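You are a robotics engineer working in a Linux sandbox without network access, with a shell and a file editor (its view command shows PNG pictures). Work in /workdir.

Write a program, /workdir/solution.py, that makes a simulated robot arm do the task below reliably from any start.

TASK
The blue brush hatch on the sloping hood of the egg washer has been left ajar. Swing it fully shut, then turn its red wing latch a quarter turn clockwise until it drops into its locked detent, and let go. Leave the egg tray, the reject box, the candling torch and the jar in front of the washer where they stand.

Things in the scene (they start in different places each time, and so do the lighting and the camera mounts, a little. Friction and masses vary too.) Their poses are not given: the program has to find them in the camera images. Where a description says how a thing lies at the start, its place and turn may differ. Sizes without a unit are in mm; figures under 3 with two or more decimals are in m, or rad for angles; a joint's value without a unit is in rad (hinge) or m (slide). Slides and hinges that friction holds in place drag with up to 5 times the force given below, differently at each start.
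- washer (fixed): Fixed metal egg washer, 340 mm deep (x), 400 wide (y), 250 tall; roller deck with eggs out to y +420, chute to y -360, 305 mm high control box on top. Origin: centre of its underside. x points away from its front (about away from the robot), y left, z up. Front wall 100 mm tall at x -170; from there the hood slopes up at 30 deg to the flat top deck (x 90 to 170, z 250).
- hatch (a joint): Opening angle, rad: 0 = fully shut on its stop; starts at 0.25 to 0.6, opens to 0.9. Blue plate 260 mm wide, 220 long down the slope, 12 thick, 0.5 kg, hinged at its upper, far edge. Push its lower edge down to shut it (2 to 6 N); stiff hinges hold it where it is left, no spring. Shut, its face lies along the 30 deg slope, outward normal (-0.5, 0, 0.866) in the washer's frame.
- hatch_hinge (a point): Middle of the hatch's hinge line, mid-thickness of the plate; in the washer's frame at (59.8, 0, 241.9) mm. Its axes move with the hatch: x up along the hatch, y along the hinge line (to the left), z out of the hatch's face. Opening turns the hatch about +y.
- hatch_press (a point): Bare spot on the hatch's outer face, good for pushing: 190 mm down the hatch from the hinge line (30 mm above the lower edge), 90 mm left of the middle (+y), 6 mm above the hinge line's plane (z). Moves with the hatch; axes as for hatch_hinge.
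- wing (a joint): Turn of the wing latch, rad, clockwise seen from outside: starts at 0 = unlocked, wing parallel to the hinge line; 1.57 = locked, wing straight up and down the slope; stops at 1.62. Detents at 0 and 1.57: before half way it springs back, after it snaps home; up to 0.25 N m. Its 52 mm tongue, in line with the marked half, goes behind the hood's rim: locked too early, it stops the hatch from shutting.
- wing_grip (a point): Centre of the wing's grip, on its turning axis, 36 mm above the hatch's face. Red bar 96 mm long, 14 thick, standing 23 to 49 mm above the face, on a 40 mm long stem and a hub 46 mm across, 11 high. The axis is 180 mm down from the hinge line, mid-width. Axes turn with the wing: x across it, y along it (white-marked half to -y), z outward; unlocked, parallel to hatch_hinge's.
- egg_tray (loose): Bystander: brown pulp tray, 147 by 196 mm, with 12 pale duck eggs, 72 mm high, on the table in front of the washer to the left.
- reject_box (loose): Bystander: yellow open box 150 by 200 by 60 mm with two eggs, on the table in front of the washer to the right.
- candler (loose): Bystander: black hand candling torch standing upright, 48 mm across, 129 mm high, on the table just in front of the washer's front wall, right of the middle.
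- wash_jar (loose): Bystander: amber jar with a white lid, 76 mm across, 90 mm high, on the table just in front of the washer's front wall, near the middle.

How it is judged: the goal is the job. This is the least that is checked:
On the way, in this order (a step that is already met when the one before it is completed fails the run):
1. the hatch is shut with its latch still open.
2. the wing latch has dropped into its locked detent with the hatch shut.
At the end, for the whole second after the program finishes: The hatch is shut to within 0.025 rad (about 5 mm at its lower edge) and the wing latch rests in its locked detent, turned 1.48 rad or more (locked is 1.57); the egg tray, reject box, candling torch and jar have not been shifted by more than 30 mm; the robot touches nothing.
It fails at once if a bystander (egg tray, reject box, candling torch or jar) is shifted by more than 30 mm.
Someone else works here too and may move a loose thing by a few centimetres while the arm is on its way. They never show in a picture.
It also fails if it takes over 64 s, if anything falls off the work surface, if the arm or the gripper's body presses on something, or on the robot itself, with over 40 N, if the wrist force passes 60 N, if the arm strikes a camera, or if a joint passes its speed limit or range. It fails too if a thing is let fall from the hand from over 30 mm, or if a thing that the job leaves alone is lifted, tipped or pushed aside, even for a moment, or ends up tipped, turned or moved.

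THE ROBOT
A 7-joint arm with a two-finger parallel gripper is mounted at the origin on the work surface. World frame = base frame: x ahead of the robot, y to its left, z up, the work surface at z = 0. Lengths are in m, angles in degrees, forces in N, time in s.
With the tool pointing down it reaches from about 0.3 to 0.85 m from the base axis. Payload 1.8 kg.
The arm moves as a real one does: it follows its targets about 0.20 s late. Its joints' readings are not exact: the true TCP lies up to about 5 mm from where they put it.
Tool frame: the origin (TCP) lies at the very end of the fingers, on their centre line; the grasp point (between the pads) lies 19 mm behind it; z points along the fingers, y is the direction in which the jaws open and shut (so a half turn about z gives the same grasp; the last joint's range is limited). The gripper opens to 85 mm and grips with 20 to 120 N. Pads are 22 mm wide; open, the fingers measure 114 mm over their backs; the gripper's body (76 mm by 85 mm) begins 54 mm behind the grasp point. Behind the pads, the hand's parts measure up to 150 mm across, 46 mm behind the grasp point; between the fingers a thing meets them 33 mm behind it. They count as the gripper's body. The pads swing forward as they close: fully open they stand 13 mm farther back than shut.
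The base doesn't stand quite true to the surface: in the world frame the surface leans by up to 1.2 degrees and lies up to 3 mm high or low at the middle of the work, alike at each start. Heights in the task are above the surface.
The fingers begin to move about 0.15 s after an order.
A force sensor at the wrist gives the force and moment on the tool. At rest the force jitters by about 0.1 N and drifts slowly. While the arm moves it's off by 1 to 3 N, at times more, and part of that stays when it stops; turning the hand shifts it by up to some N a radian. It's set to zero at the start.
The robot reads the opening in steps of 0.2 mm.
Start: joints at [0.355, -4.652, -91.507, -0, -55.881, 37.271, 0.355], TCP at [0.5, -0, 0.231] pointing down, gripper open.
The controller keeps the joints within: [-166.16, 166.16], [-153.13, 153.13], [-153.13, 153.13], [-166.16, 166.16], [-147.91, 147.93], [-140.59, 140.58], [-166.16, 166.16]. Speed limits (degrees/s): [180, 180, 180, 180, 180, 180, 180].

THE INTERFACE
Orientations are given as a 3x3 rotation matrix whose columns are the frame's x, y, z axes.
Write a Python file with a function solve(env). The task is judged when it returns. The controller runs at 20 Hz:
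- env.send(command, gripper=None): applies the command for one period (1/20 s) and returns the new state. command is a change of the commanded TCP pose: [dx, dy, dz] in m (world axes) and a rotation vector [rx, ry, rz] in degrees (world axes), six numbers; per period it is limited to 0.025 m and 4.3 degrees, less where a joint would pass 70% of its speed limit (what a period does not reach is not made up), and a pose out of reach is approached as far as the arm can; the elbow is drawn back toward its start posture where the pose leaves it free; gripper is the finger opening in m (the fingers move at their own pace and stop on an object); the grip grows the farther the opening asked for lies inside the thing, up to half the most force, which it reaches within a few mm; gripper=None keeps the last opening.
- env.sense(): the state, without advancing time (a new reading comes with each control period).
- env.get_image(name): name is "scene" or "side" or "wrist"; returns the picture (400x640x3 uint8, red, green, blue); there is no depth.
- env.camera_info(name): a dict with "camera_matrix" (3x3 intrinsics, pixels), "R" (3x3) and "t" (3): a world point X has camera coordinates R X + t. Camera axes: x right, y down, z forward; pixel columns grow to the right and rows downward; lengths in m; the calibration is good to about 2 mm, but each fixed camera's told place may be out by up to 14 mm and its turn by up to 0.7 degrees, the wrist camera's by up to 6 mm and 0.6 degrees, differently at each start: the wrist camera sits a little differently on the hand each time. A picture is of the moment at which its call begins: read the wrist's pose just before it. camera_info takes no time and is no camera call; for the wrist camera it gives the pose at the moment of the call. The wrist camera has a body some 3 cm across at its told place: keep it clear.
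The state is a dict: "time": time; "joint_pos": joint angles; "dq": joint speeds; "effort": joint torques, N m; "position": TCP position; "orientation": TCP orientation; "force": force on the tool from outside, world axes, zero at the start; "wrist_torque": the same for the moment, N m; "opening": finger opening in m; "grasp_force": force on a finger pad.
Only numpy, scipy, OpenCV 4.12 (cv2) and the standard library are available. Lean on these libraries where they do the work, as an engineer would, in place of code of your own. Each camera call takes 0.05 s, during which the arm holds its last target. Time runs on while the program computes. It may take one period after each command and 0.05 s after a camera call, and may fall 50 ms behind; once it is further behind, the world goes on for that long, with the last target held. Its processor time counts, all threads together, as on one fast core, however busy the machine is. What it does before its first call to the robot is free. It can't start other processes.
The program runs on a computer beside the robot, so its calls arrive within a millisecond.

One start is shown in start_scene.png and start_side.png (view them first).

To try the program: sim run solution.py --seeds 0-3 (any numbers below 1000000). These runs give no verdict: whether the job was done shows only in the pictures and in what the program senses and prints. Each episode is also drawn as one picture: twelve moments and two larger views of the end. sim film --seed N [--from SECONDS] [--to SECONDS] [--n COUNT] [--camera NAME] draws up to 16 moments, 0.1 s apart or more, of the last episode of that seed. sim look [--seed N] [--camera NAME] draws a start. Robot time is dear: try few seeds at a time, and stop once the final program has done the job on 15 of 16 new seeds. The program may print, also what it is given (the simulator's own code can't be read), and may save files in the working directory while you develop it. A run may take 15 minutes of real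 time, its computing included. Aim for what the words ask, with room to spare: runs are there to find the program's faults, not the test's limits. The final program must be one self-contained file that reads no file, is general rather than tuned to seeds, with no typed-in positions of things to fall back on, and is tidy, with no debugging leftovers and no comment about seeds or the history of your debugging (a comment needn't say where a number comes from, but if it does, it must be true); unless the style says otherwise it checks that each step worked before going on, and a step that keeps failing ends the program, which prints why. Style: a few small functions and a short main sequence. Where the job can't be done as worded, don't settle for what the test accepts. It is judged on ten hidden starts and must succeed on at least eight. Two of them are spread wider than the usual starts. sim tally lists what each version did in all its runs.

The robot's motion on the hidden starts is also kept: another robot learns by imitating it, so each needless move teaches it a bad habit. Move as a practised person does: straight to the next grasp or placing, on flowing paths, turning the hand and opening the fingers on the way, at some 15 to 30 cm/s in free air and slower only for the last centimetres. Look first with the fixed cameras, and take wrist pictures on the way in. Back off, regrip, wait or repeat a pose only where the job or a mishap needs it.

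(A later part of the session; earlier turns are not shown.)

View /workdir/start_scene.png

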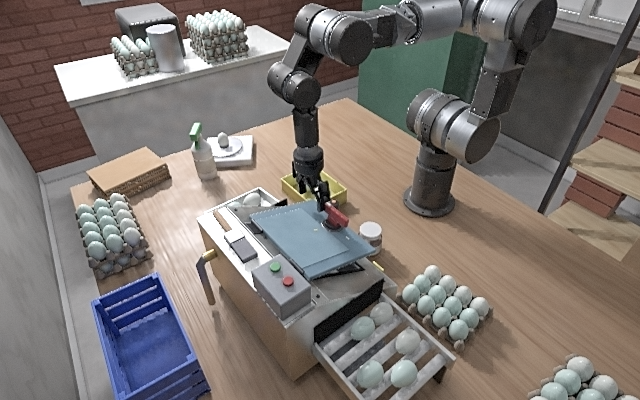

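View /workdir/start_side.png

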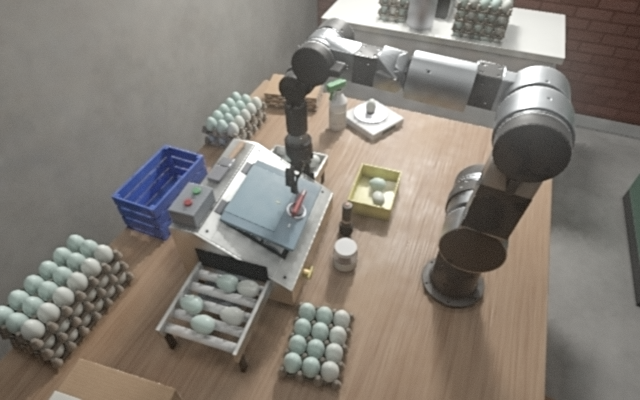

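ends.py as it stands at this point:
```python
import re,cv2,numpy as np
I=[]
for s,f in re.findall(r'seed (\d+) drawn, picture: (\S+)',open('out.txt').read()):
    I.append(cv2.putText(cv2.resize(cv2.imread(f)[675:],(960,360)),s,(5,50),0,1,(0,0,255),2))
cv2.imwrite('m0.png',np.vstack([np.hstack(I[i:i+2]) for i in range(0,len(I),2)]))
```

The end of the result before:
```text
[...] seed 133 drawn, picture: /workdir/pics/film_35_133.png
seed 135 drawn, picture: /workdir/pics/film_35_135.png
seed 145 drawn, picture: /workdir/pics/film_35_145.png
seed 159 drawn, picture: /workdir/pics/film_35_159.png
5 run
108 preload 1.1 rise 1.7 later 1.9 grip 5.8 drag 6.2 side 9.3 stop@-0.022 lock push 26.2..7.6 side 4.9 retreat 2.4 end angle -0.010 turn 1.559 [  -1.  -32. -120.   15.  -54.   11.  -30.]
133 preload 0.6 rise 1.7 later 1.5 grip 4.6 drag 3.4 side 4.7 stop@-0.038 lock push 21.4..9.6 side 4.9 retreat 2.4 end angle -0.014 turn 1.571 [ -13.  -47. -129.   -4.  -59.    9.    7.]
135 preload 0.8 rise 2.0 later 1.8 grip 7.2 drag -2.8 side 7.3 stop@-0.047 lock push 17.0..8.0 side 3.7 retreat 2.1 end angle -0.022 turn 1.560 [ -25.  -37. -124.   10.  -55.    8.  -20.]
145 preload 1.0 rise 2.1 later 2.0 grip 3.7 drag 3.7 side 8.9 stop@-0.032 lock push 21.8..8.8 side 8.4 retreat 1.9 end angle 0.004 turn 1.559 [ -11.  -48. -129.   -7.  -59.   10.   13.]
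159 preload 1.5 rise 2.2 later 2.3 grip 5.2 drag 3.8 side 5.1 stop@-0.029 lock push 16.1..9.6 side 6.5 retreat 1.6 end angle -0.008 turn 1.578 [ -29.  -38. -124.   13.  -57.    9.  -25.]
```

```bash
cd /workdir; sim run solution.py --seeds 2000-2007 | tee out.txt | grep -v -e drawn -e printed; python3 ends.py
```

View /workdir/m0.png

```text
seed 2000: ran (8.25 s)
  peaks (forces smoothed over 0.04 s; joint_speed as a share of its limit): {'wrist_N': 21.64, 'joint_speed': 0.47}
    The hatch is shut and locked.
seed 2001: ran (8.45 s)
  peaks (forces smoothed over 0.04 s; joint_speed as a share of its limit): {'wrist_N': 23.92, 'joint_speed': 0.45}
    The hatch is shut and locked.
seed 2002: ran (8.46 s, 0.06 s of it while the program computed)
  peaks (forces smoothed over 0.04 s; joint_speed as a share of its limit): {'wrist_N': 20.51, 'joint_speed': 0.46}
    The hatch is shut and locked.
seed 2003: ran (8.65 s)
  peaks (forces smoothed over 0.04 s; joint_speed as a share of its limit): {'wrist_N': 18.35, 'joint_speed': 0.46}
    The hatch is shut and locked.
seed 2004: ran (8.6 s)
  peaks (forces smoothed over 0.04 s; joint_speed as a share of its limit): {'wrist_N': 11.84, 'joint_speed': 0.46}
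    The hatch is shut and locked.
seed 2005: ran (8.3 s)
  peaks (forces smoothed over 0.04 s; joint_speed as a share of its limit): {'wrist_N': 19.88, 'joint_speed': 0.48}
    The hatch is shut and locked.
seed 2006: ran (8.62 s, 0.07 s of it while the program computed)
  peaks (forces smoothed over 0.04 s; joint_speed as a share of its limit): {'wrist_N': 11.34, 'joint_speed': 0.46}
    The hatch is shut and locked.
seed 2007: ran (8.84 s, 0.09 s of it while the program computed)
  peaks (forces smoothed over 0.04 s; joint_speed as a share of its limit): {'wrist_N': 18.23, 'joint_speed': 0.46}
    The hatch is shut and locked.
8 run
```

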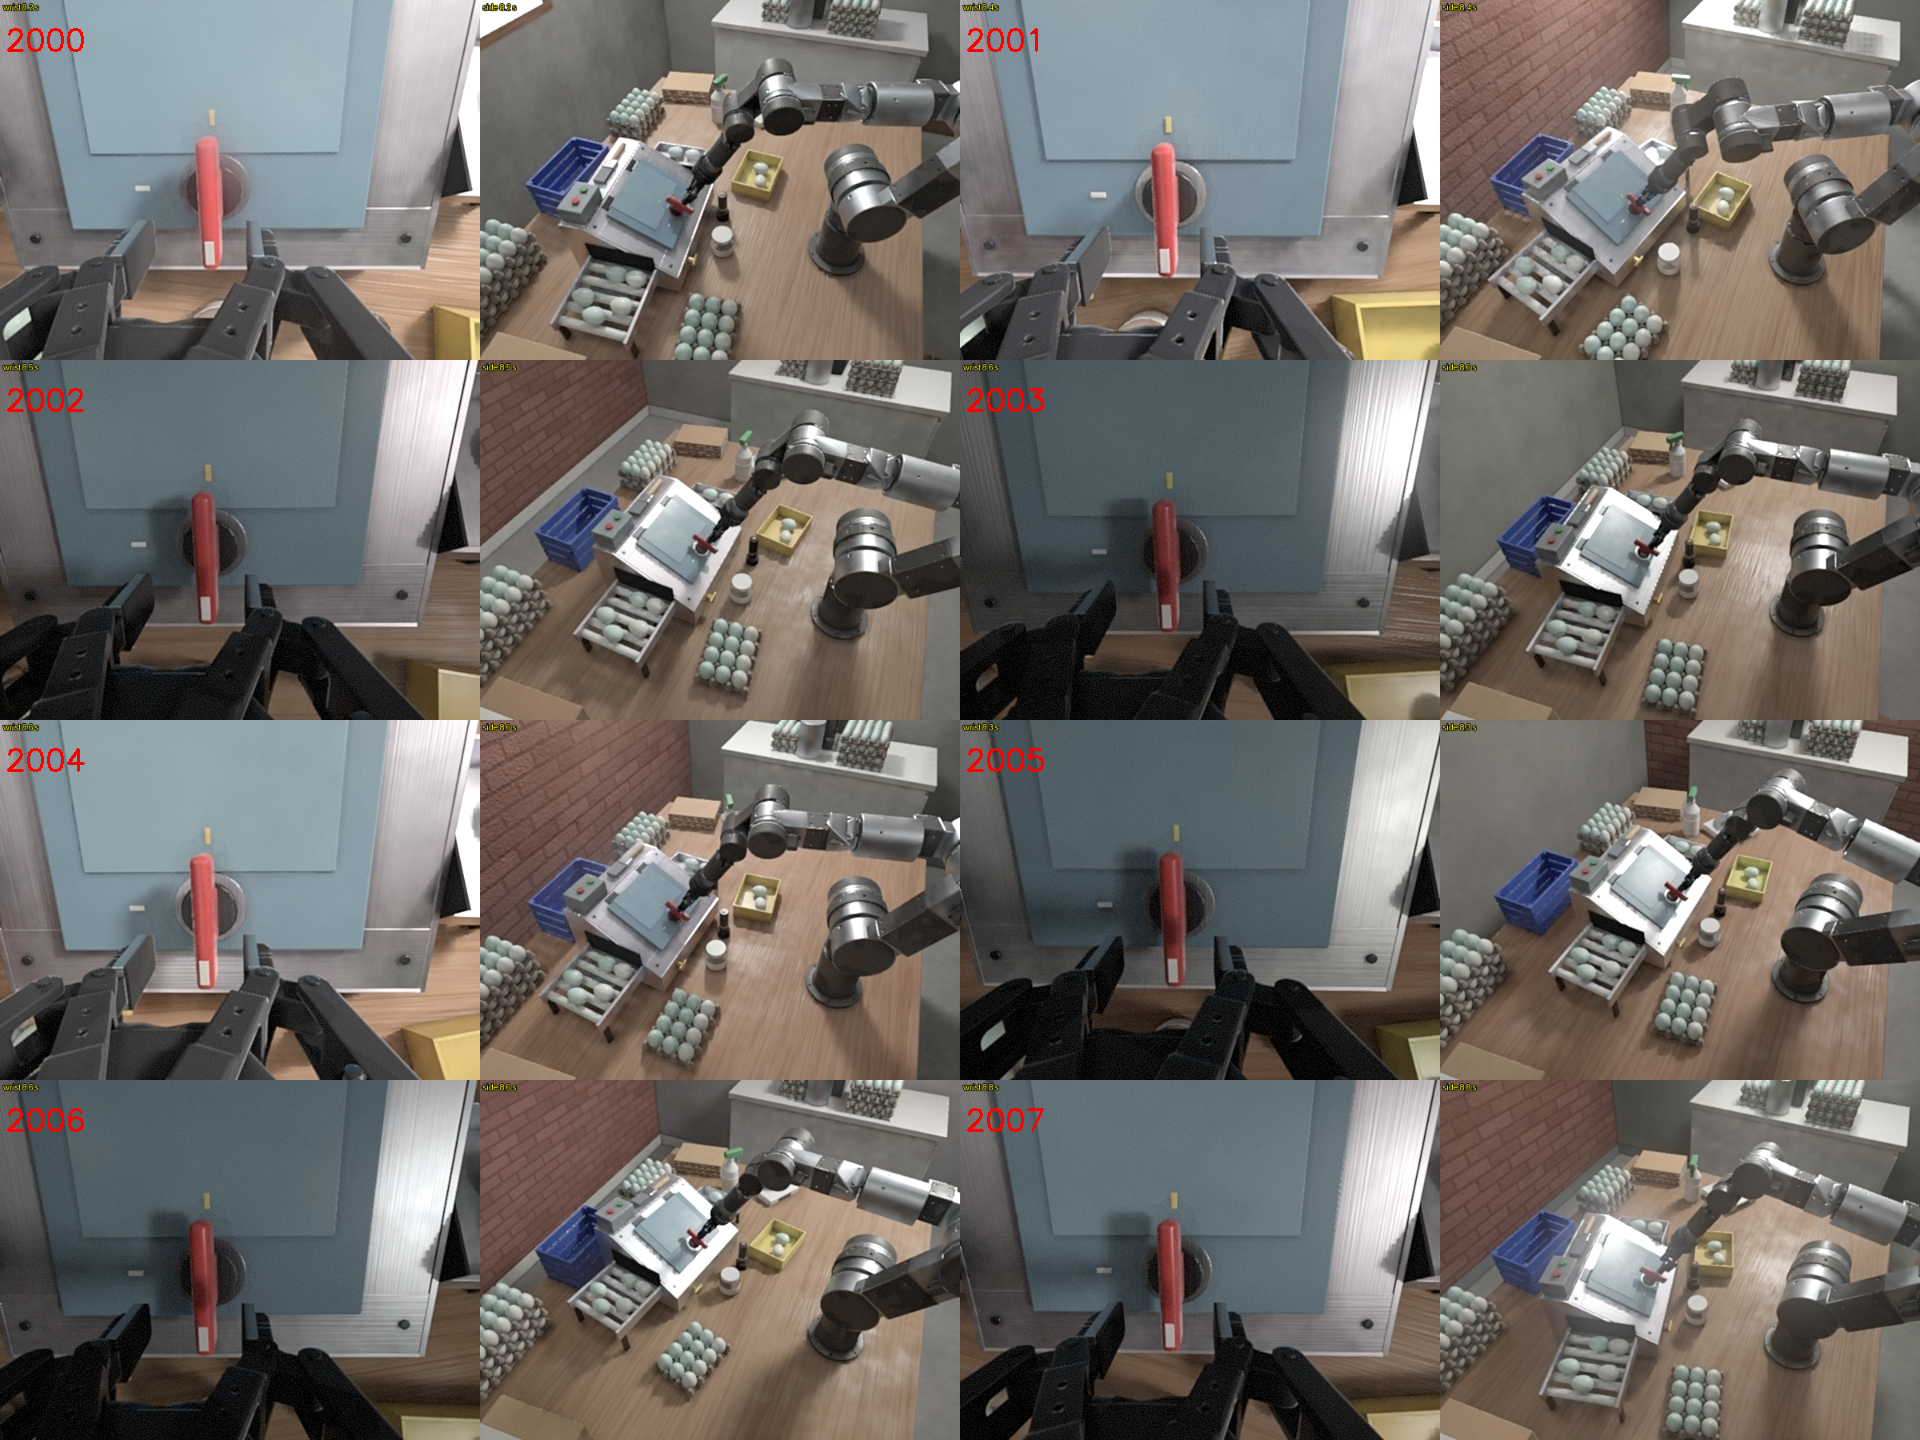

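```bash
cd /workdir; sim run solution.py --seeds 2008-2015 | tee out.txt | grep -v -e drawn -e printed; python3 ends.py; sim tally
```

View /workdir/m0.png

```text
seed 2008: ran (8.5 s)
  peaks (forces smoothed over 0.04 s; joint_speed as a share of its limit): {'wrist_N': 24.98, 'joint_speed': 0.46}
    The hatch is shut and locked.
seed 2009: ran (8.55 s, 0.05 s of it while the program computed)
  peaks (forces smoothed over 0.04 s; joint_speed as a share of its limit): {'wrist_N': 25.98, 'joint_speed': 0.46}
    The hatch is shut and locked.
seed 2010: ran (8.45 s)
  peaks (forces smoothed over 0.04 s; joint_speed as a share of its limit): {'wrist_N': 16.62, 'joint_speed': 0.45}
    The hatch is shut and locked.
seed 2011: ran (8.55 s)
  peaks (forces smoothed over 0.04 s; joint_speed as a share of its limit): {'wrist_N': 23.83, 'joint_speed': 0.45}
    The hatch is shut and locked.
seed 2012: ran (8.65 s)
  peaks (forces smoothed over 0.04 s; joint_speed as a share of its limit): {'wrist_N': 14.52, 'joint_speed': 0.5}
    The hatch is shut and locked.
seed 2013: ran (8.55 s)
  peaks (forces smoothed over 0.04 s; joint_speed as a share of its limit): {'wrist_N': 14.73, 'joint_speed': 0.47}
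    The hatch is shut and locked.
seed 2014: ran (8.8 s)
  peaks (forces smoothed over 0.04 s; joint_speed as a share of its limit): {'wrist_N': 11.32, 'joint_speed': 0.47}
    The hatch is shut and locked.
seed 2015: ran (8.3 s)
  peaks (forces smoothed over 0.04 s; joint_speed as a share of its limit): {'wrist_N': 21.6, 'joint_speed': 0.45}
    The hatch is shut and locked.
8 run
version 1, cap.py: 6 runs, on seeds 0-5; peak wrist force 1 N, highest fall 0 mm, largest shift of a thing to be left alone 0 mm
version 2, cap2.py: 3 runs, on seeds 2-4; peak wrist force 9 N, highest fall 0 mm, largest shift of a thing to be left alone 0 mm
version 3, dbg.py: 2 runs, on seeds 2-3; peak wrist force 45 N, highest fall 0 mm, largest shift of a thing to be left alone 0 mm
version 4, dbg.py: 6 runs, on seeds 0,5,10,15,21,27; peak wrist force 27 N, highest fall 0 mm, largest shift of a thing to be left alone 0 mm
version 5, dbg.py: 1 runs, on seeds 19; peak wrist force 20 N, highest fall 0 mm, largest shift of a thing to be left alone 0 mm
version 6, dbg.py: 1 runs, on seeds 15; peak wrist force 11 N, highest fall 0 mm, largest shift of a thing to be left alone 0 mm
version 7, dbg.py: 1 runs, on seeds 19; peak wrist force 47 N, highest fall 0 mm, largest shift of a thing to be left alone 0 mm
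version 8, solution.py: 8 runs, on seeds 1000-1007; peak wrist force 28 N, highest fall 0 mm, largest shift of a thing to be left alone 11 mm
version 9, dbg.py: 2 runs, on seeds 1001,1003; peak wrist force 27 N, highest fall 0 mm, largest shift of a thing to be left alone 0 mm
version 10, dbg.py: 5 runs, on seeds 108,133,135,145,159; peak wrist force 25 N, highest fall 0 mm, largest shift of a thing to be left alone 0 mm
version 11, solution.py as it stands: 16 runs, on seeds 2000-2015; peak wrist force 26 N, highest fall 0 mm, largest shift of a thing to be left alone 0 mm
```

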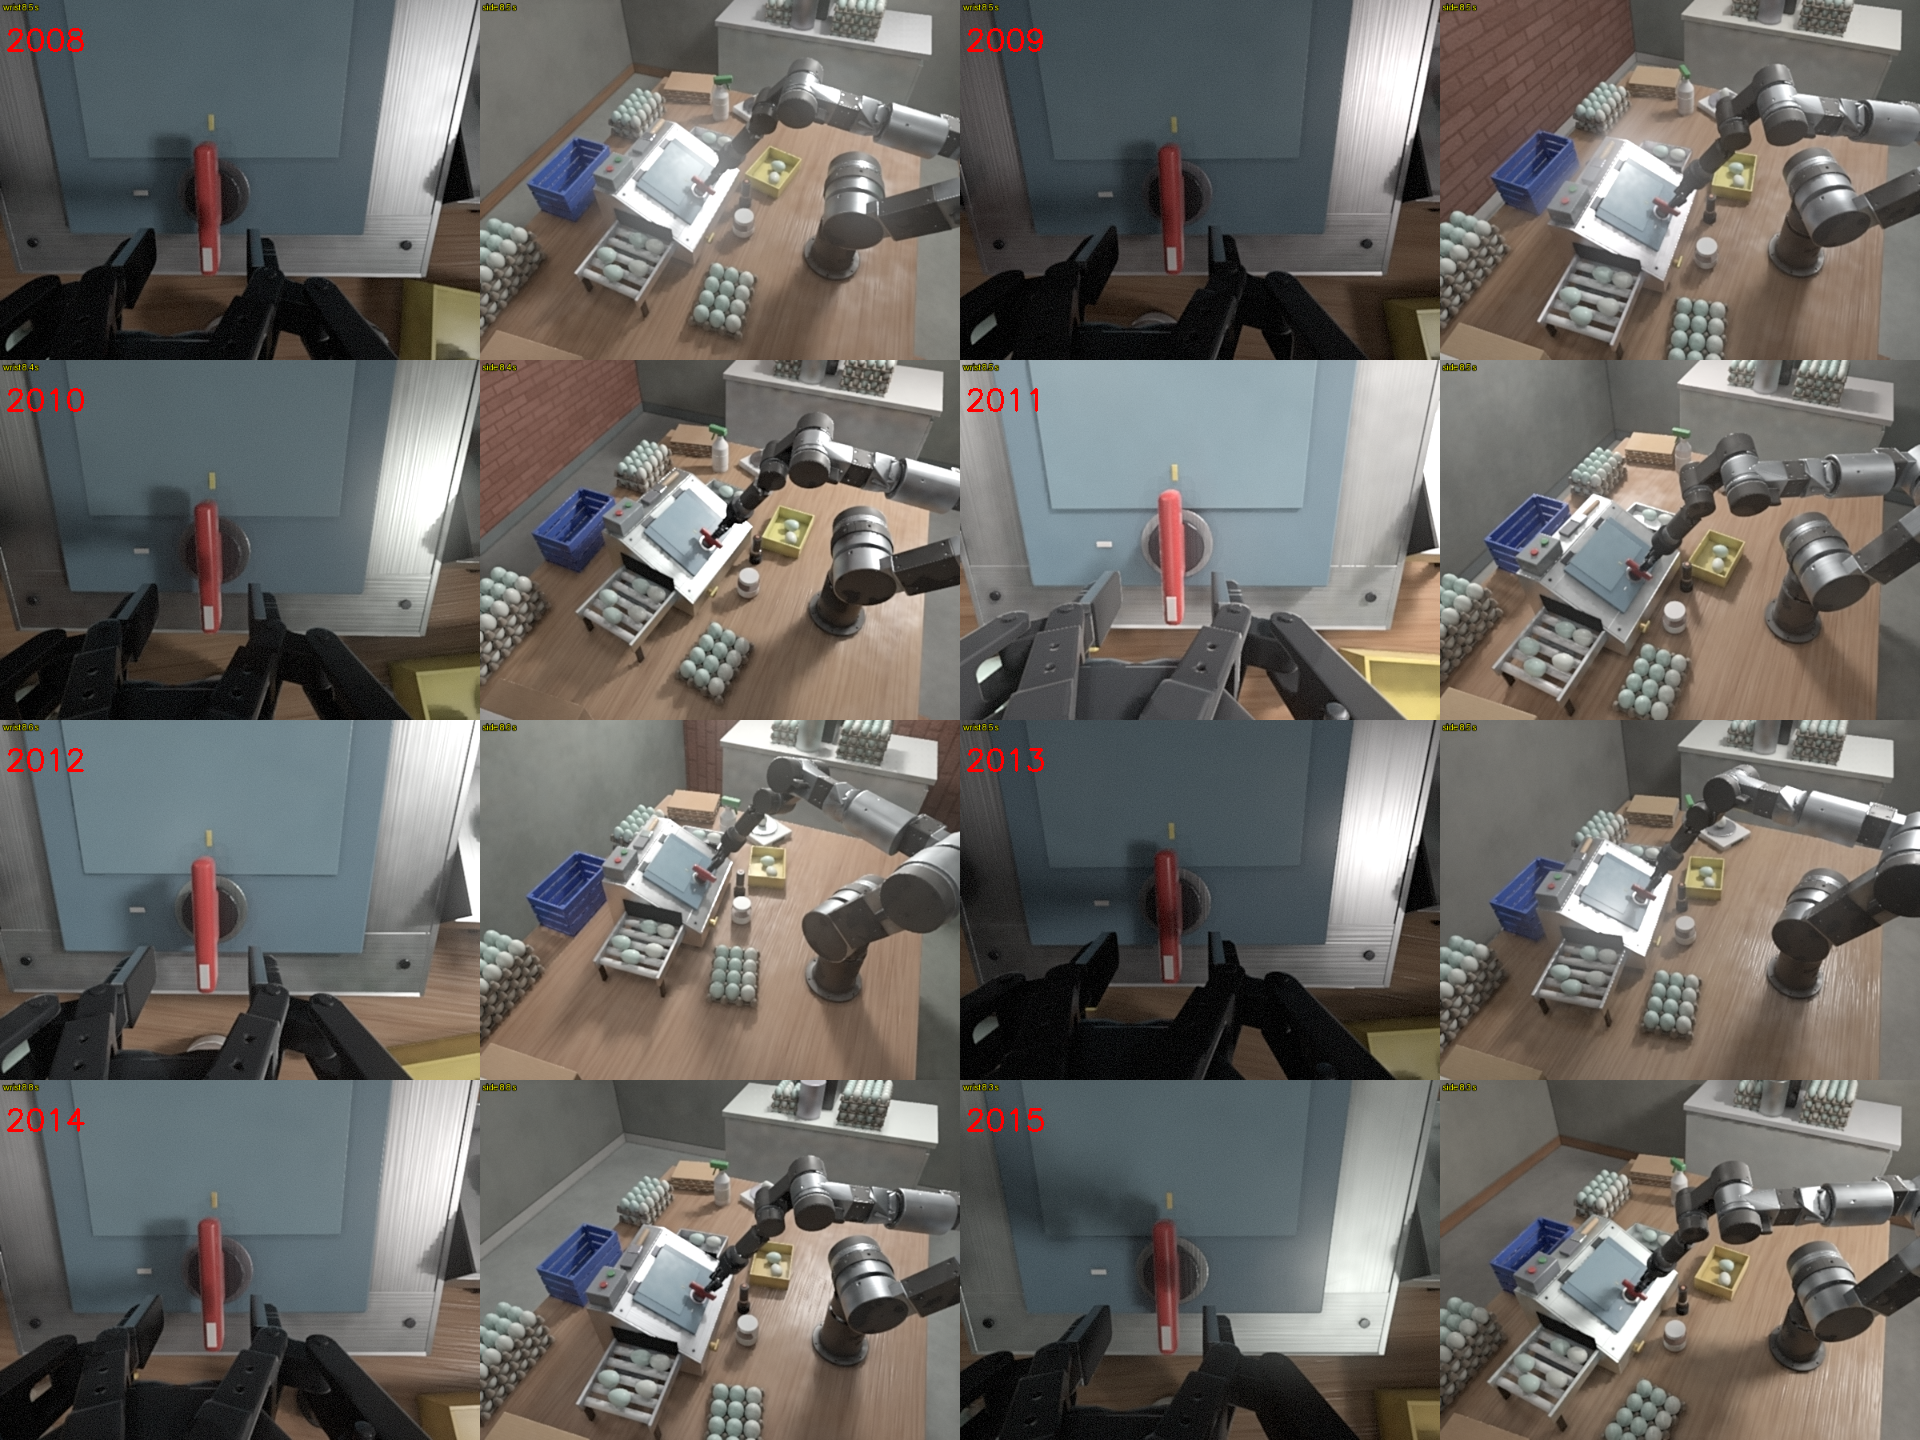

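```bash
cd /workdir; python3 - <<'E'
import cv2,numpy as np
T=[]
for s in range(1000,1008):
    im=cv2.imread(f'pics/film_28_{s}.png');a,b=im[:225,:300],im[450:675,900:1200]
    d=cv2.convertScaleAbs(cv2.absdiff(a,b),alpha=3)
    T.append(cv2.putText(np.hstack([cv2.resize(x[65:215,110:270],(320,300),interpolation=cv2.INTER_CUBIC) for x in(a,b,d)]),str(s),(5,25),0,.8,(0,0,255),2))
cv2.imwrite('m0.png',np.vstack([np.hstack(T[i:i+2]) for i in range(0,8,2)]))
E
```

View /workdir/m0.png

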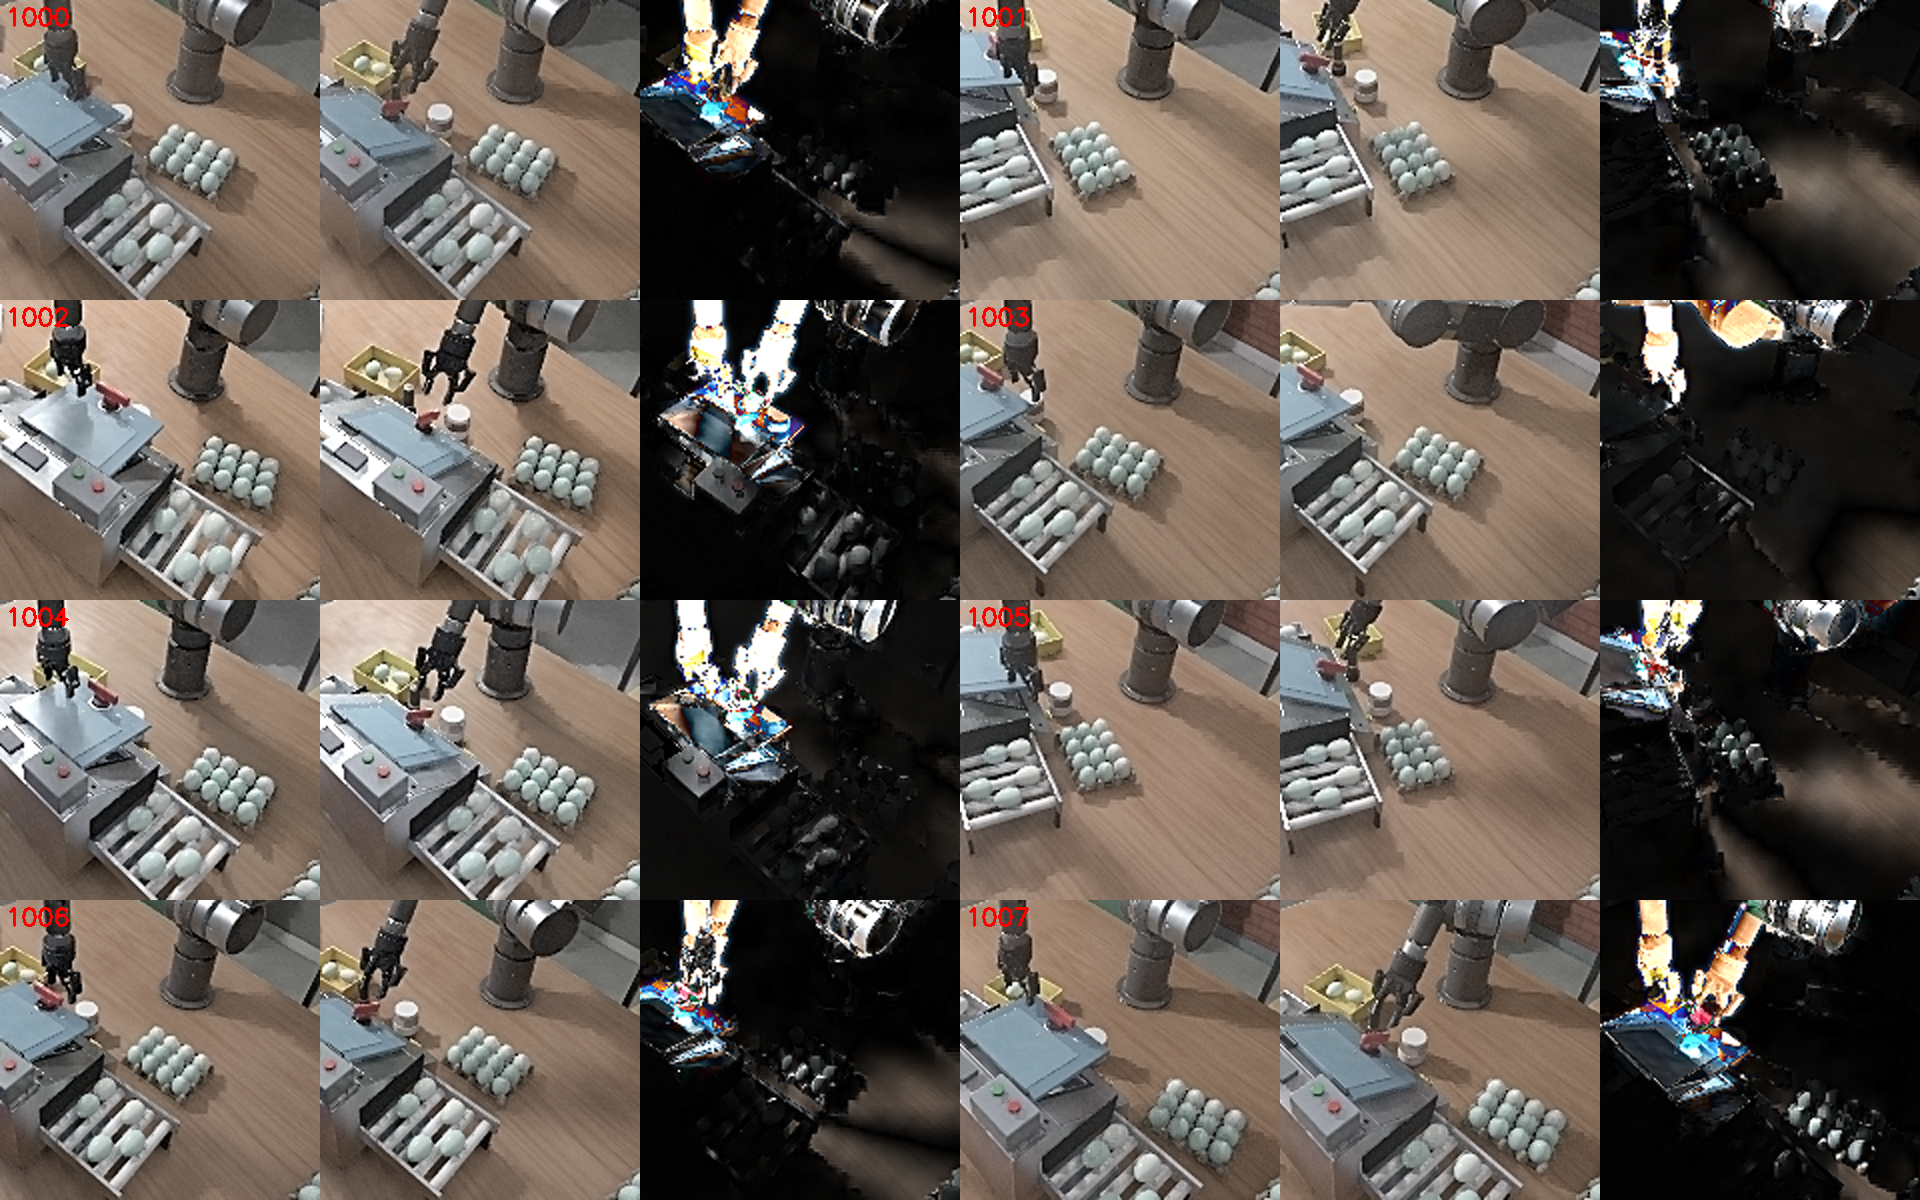

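```bash
cd /workdir; for s in 1000 1002 1004 1005 1006 1007; do f=$(sim film --seed $s --camera side --n 2 | grep -o '/workdir/\S*png'); cp $f data/f$s.png; done; python3 - <<'E'
import cv2,numpy as np
T=[]
for s in (1000,1002,1004,1005,1006,1007):
    im=cv2.imread(f'data/f{s}.png');print(im.shape);h,w=im.shape[:2];tw=w//2
    a,b=im[:,:tw],im[:,tw:2*tw];d=cv2.convertScaleAbs(cv2.absdiff(a,b),alpha=3)
    T.append(cv2.putText(np.hstack([cv2.resize(x[int(h*.3):int(h*.9),int(tw*.4):int(tw*.72)],(320,420),interpolation=cv2.INTER_CUBIC) for x in(a,b,d)]),str(s),(5,25),0,.8,(0,0,255),2))
cv2.imwrite('m0.png',np.vstack([np.hstack(T[i:i+2]) for i in range(0,6,2)]))
E
```

View /workdir/m0.png

```text
(450, 1200, 3)
(450, 1200, 3)
(450, 1200, 3)
(450, 1200, 3)
(450, 1200, 3)
(450, 1200, 3)
```

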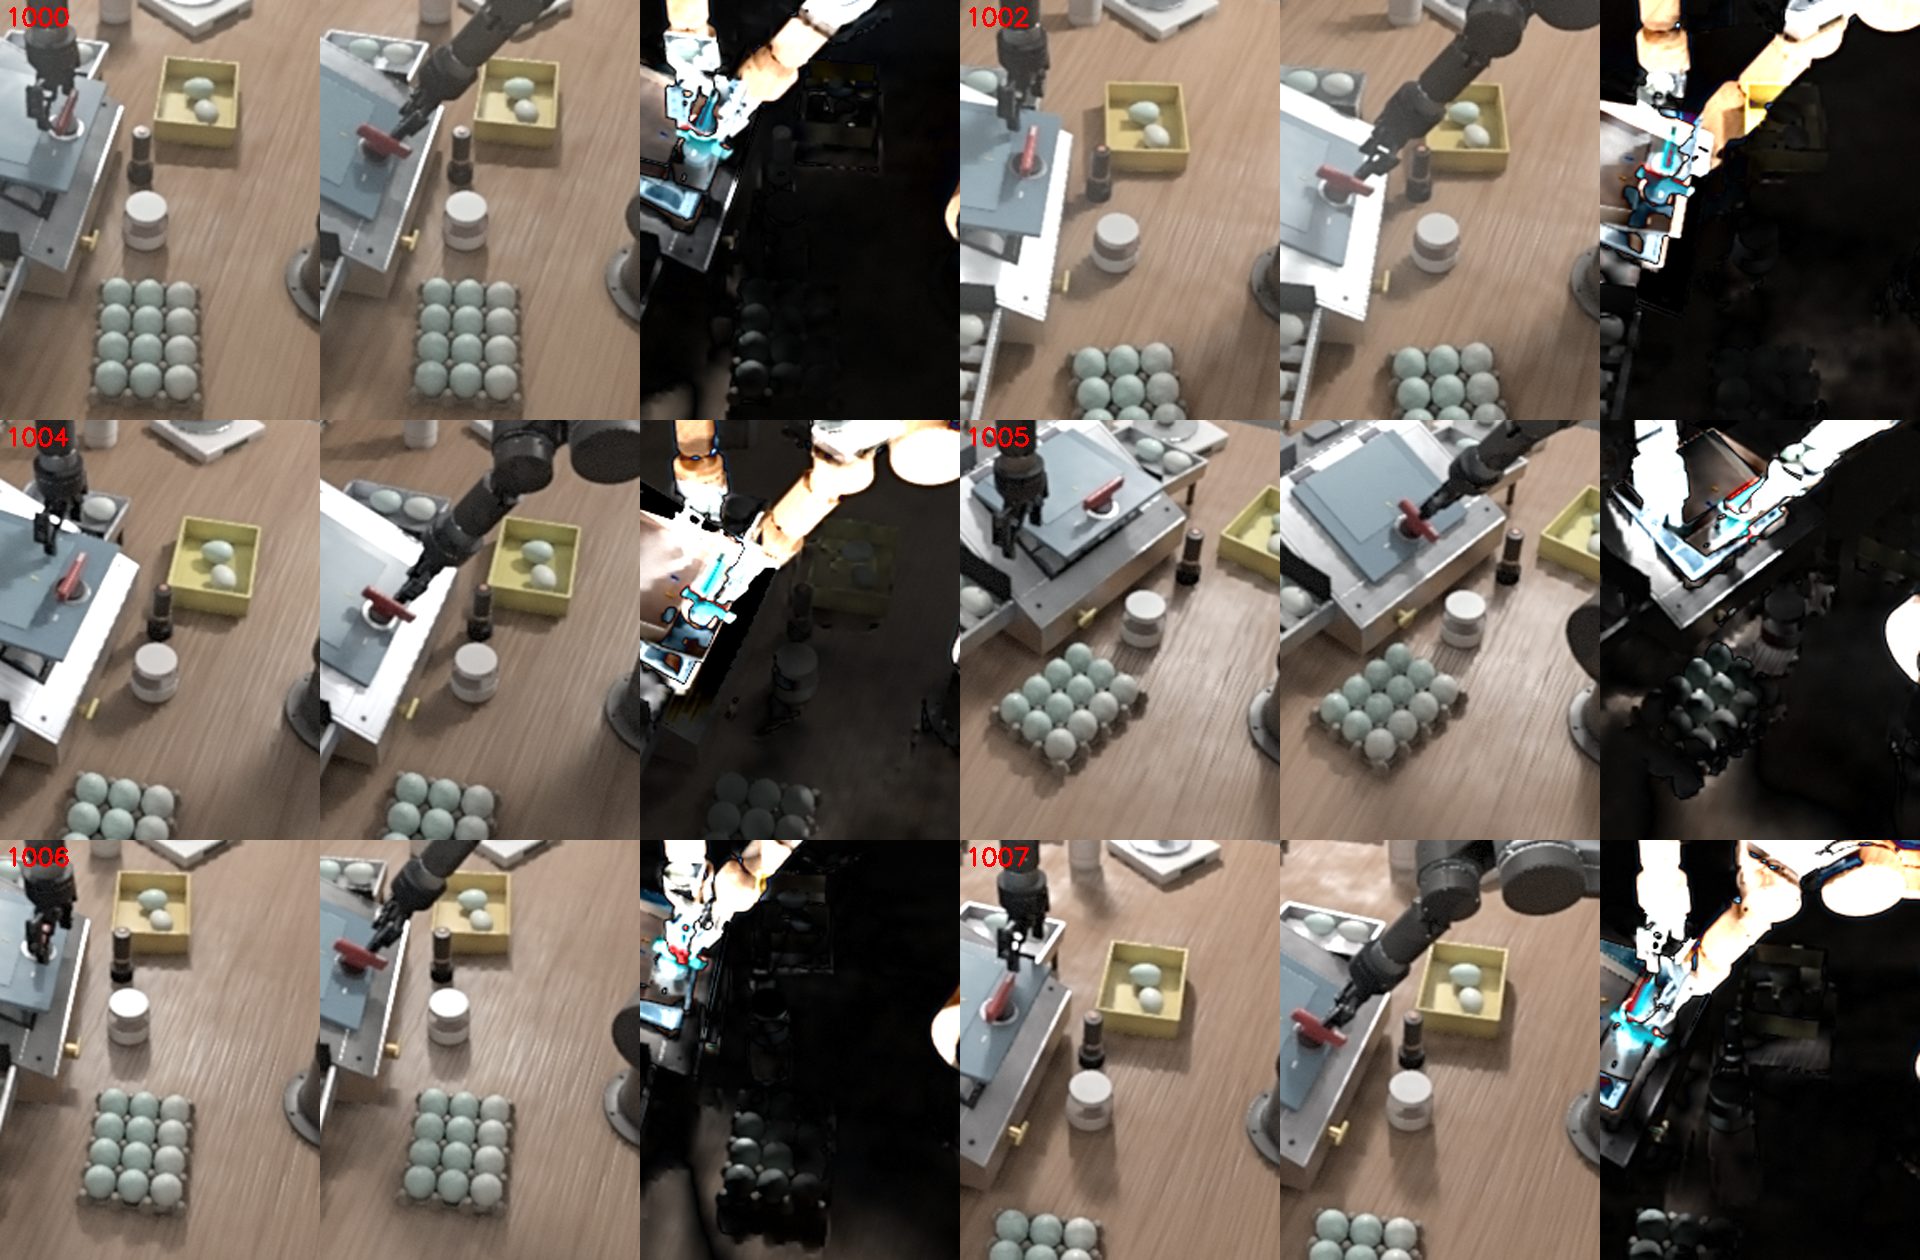

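```bash
cd /workdir; python3 - <<'E'
import cv2,numpy as np
im=cv2.imread('pics/film_28_1003.png')
T=[cv2.resize(im[r*225:(r+1)*225,c*300:(c+1)*300][50:200,10:170],(480,450),interpolation=cv2.INTER_CUBIC) for r in range(3) for c in range(4)]
cv2.imwrite('m0.png',np.vstack([np.hstack(T[i:i+4]) for i in range(0,12,4)]))
E
```

View /workdir/m0.png

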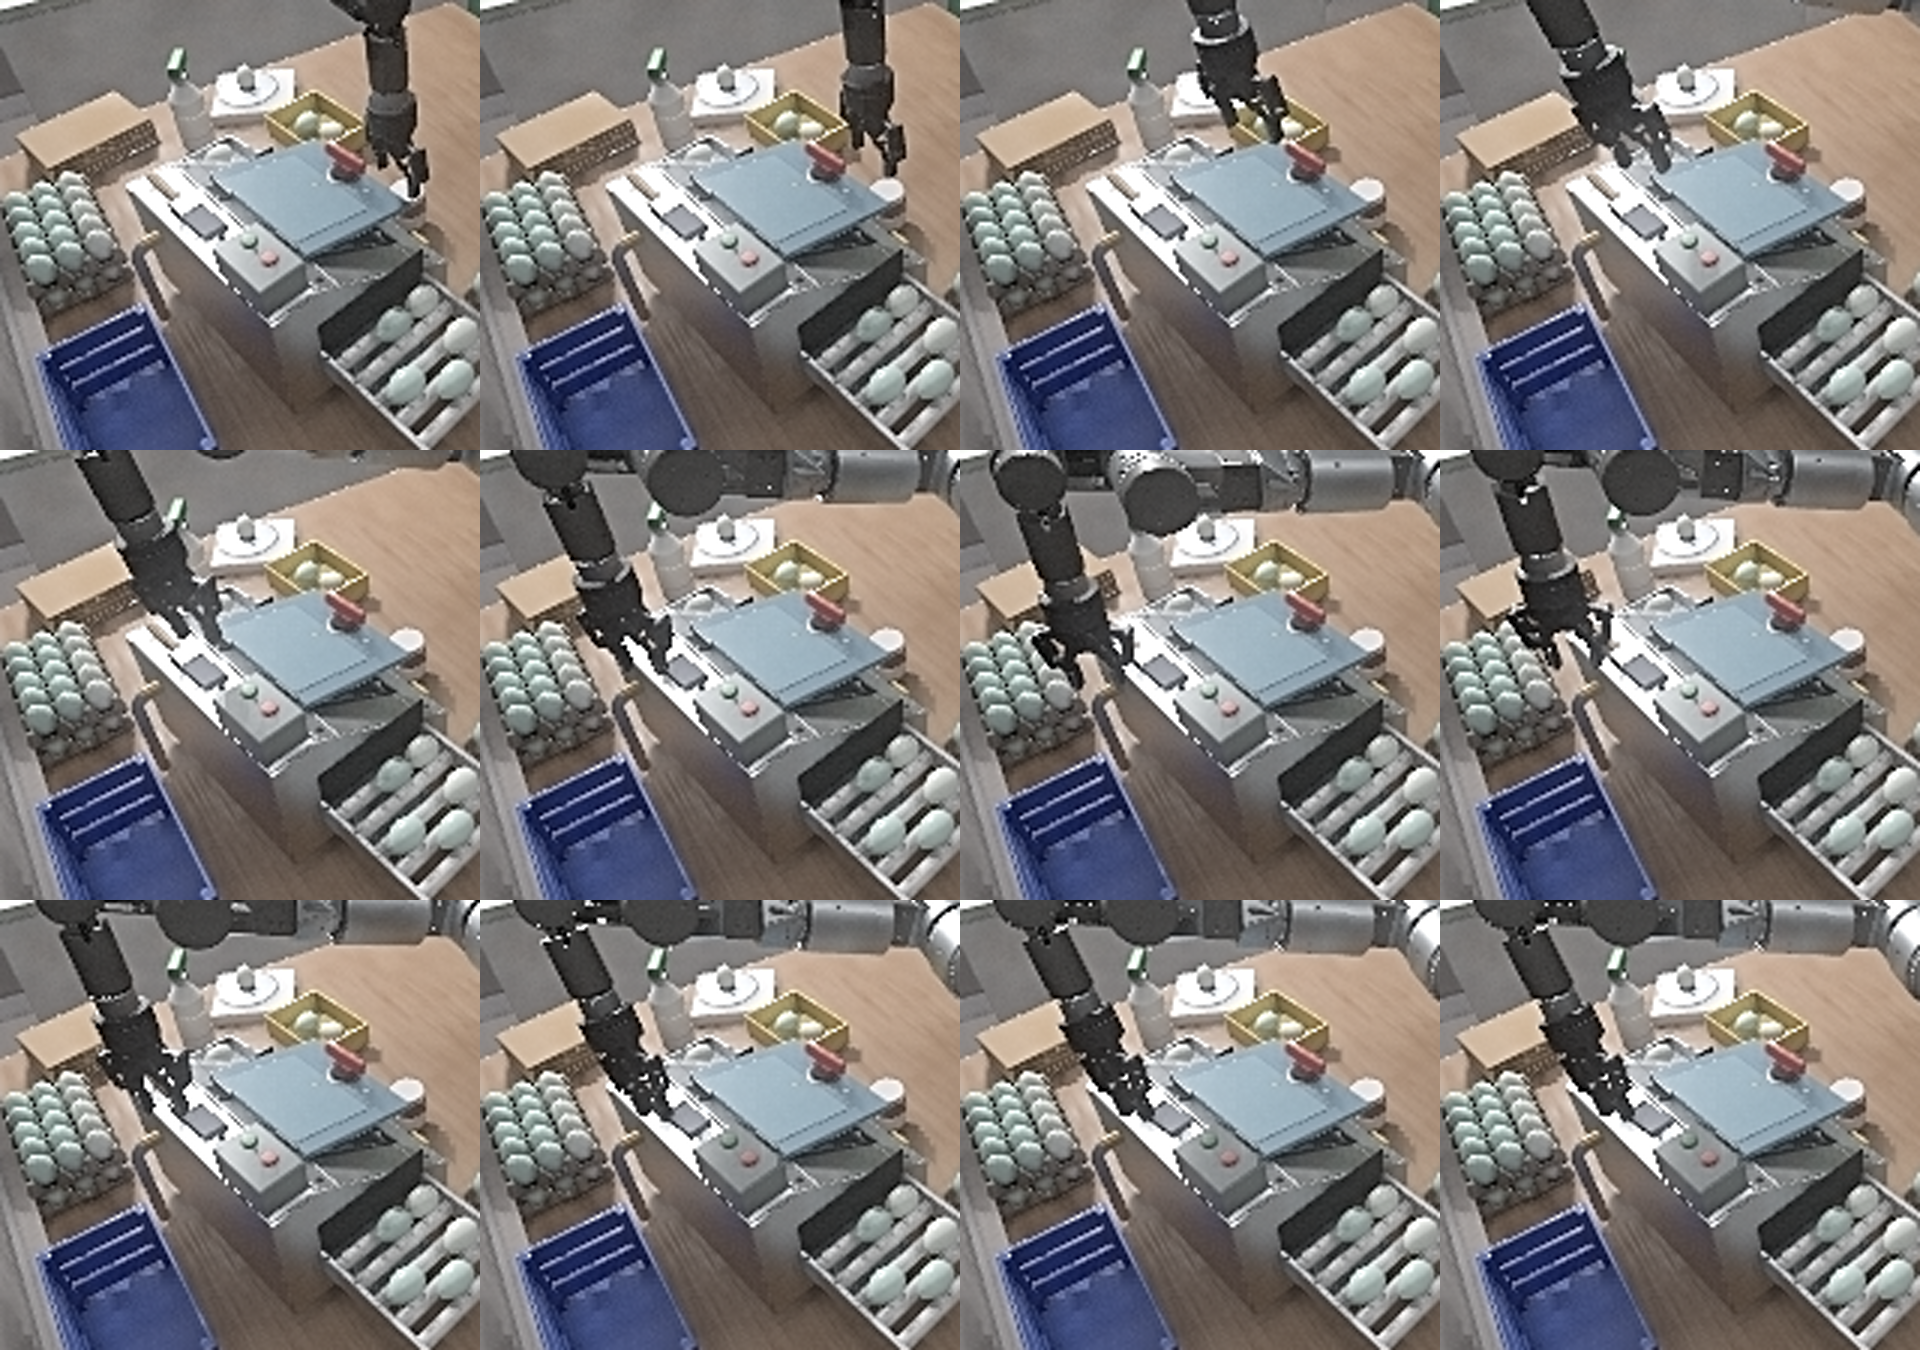

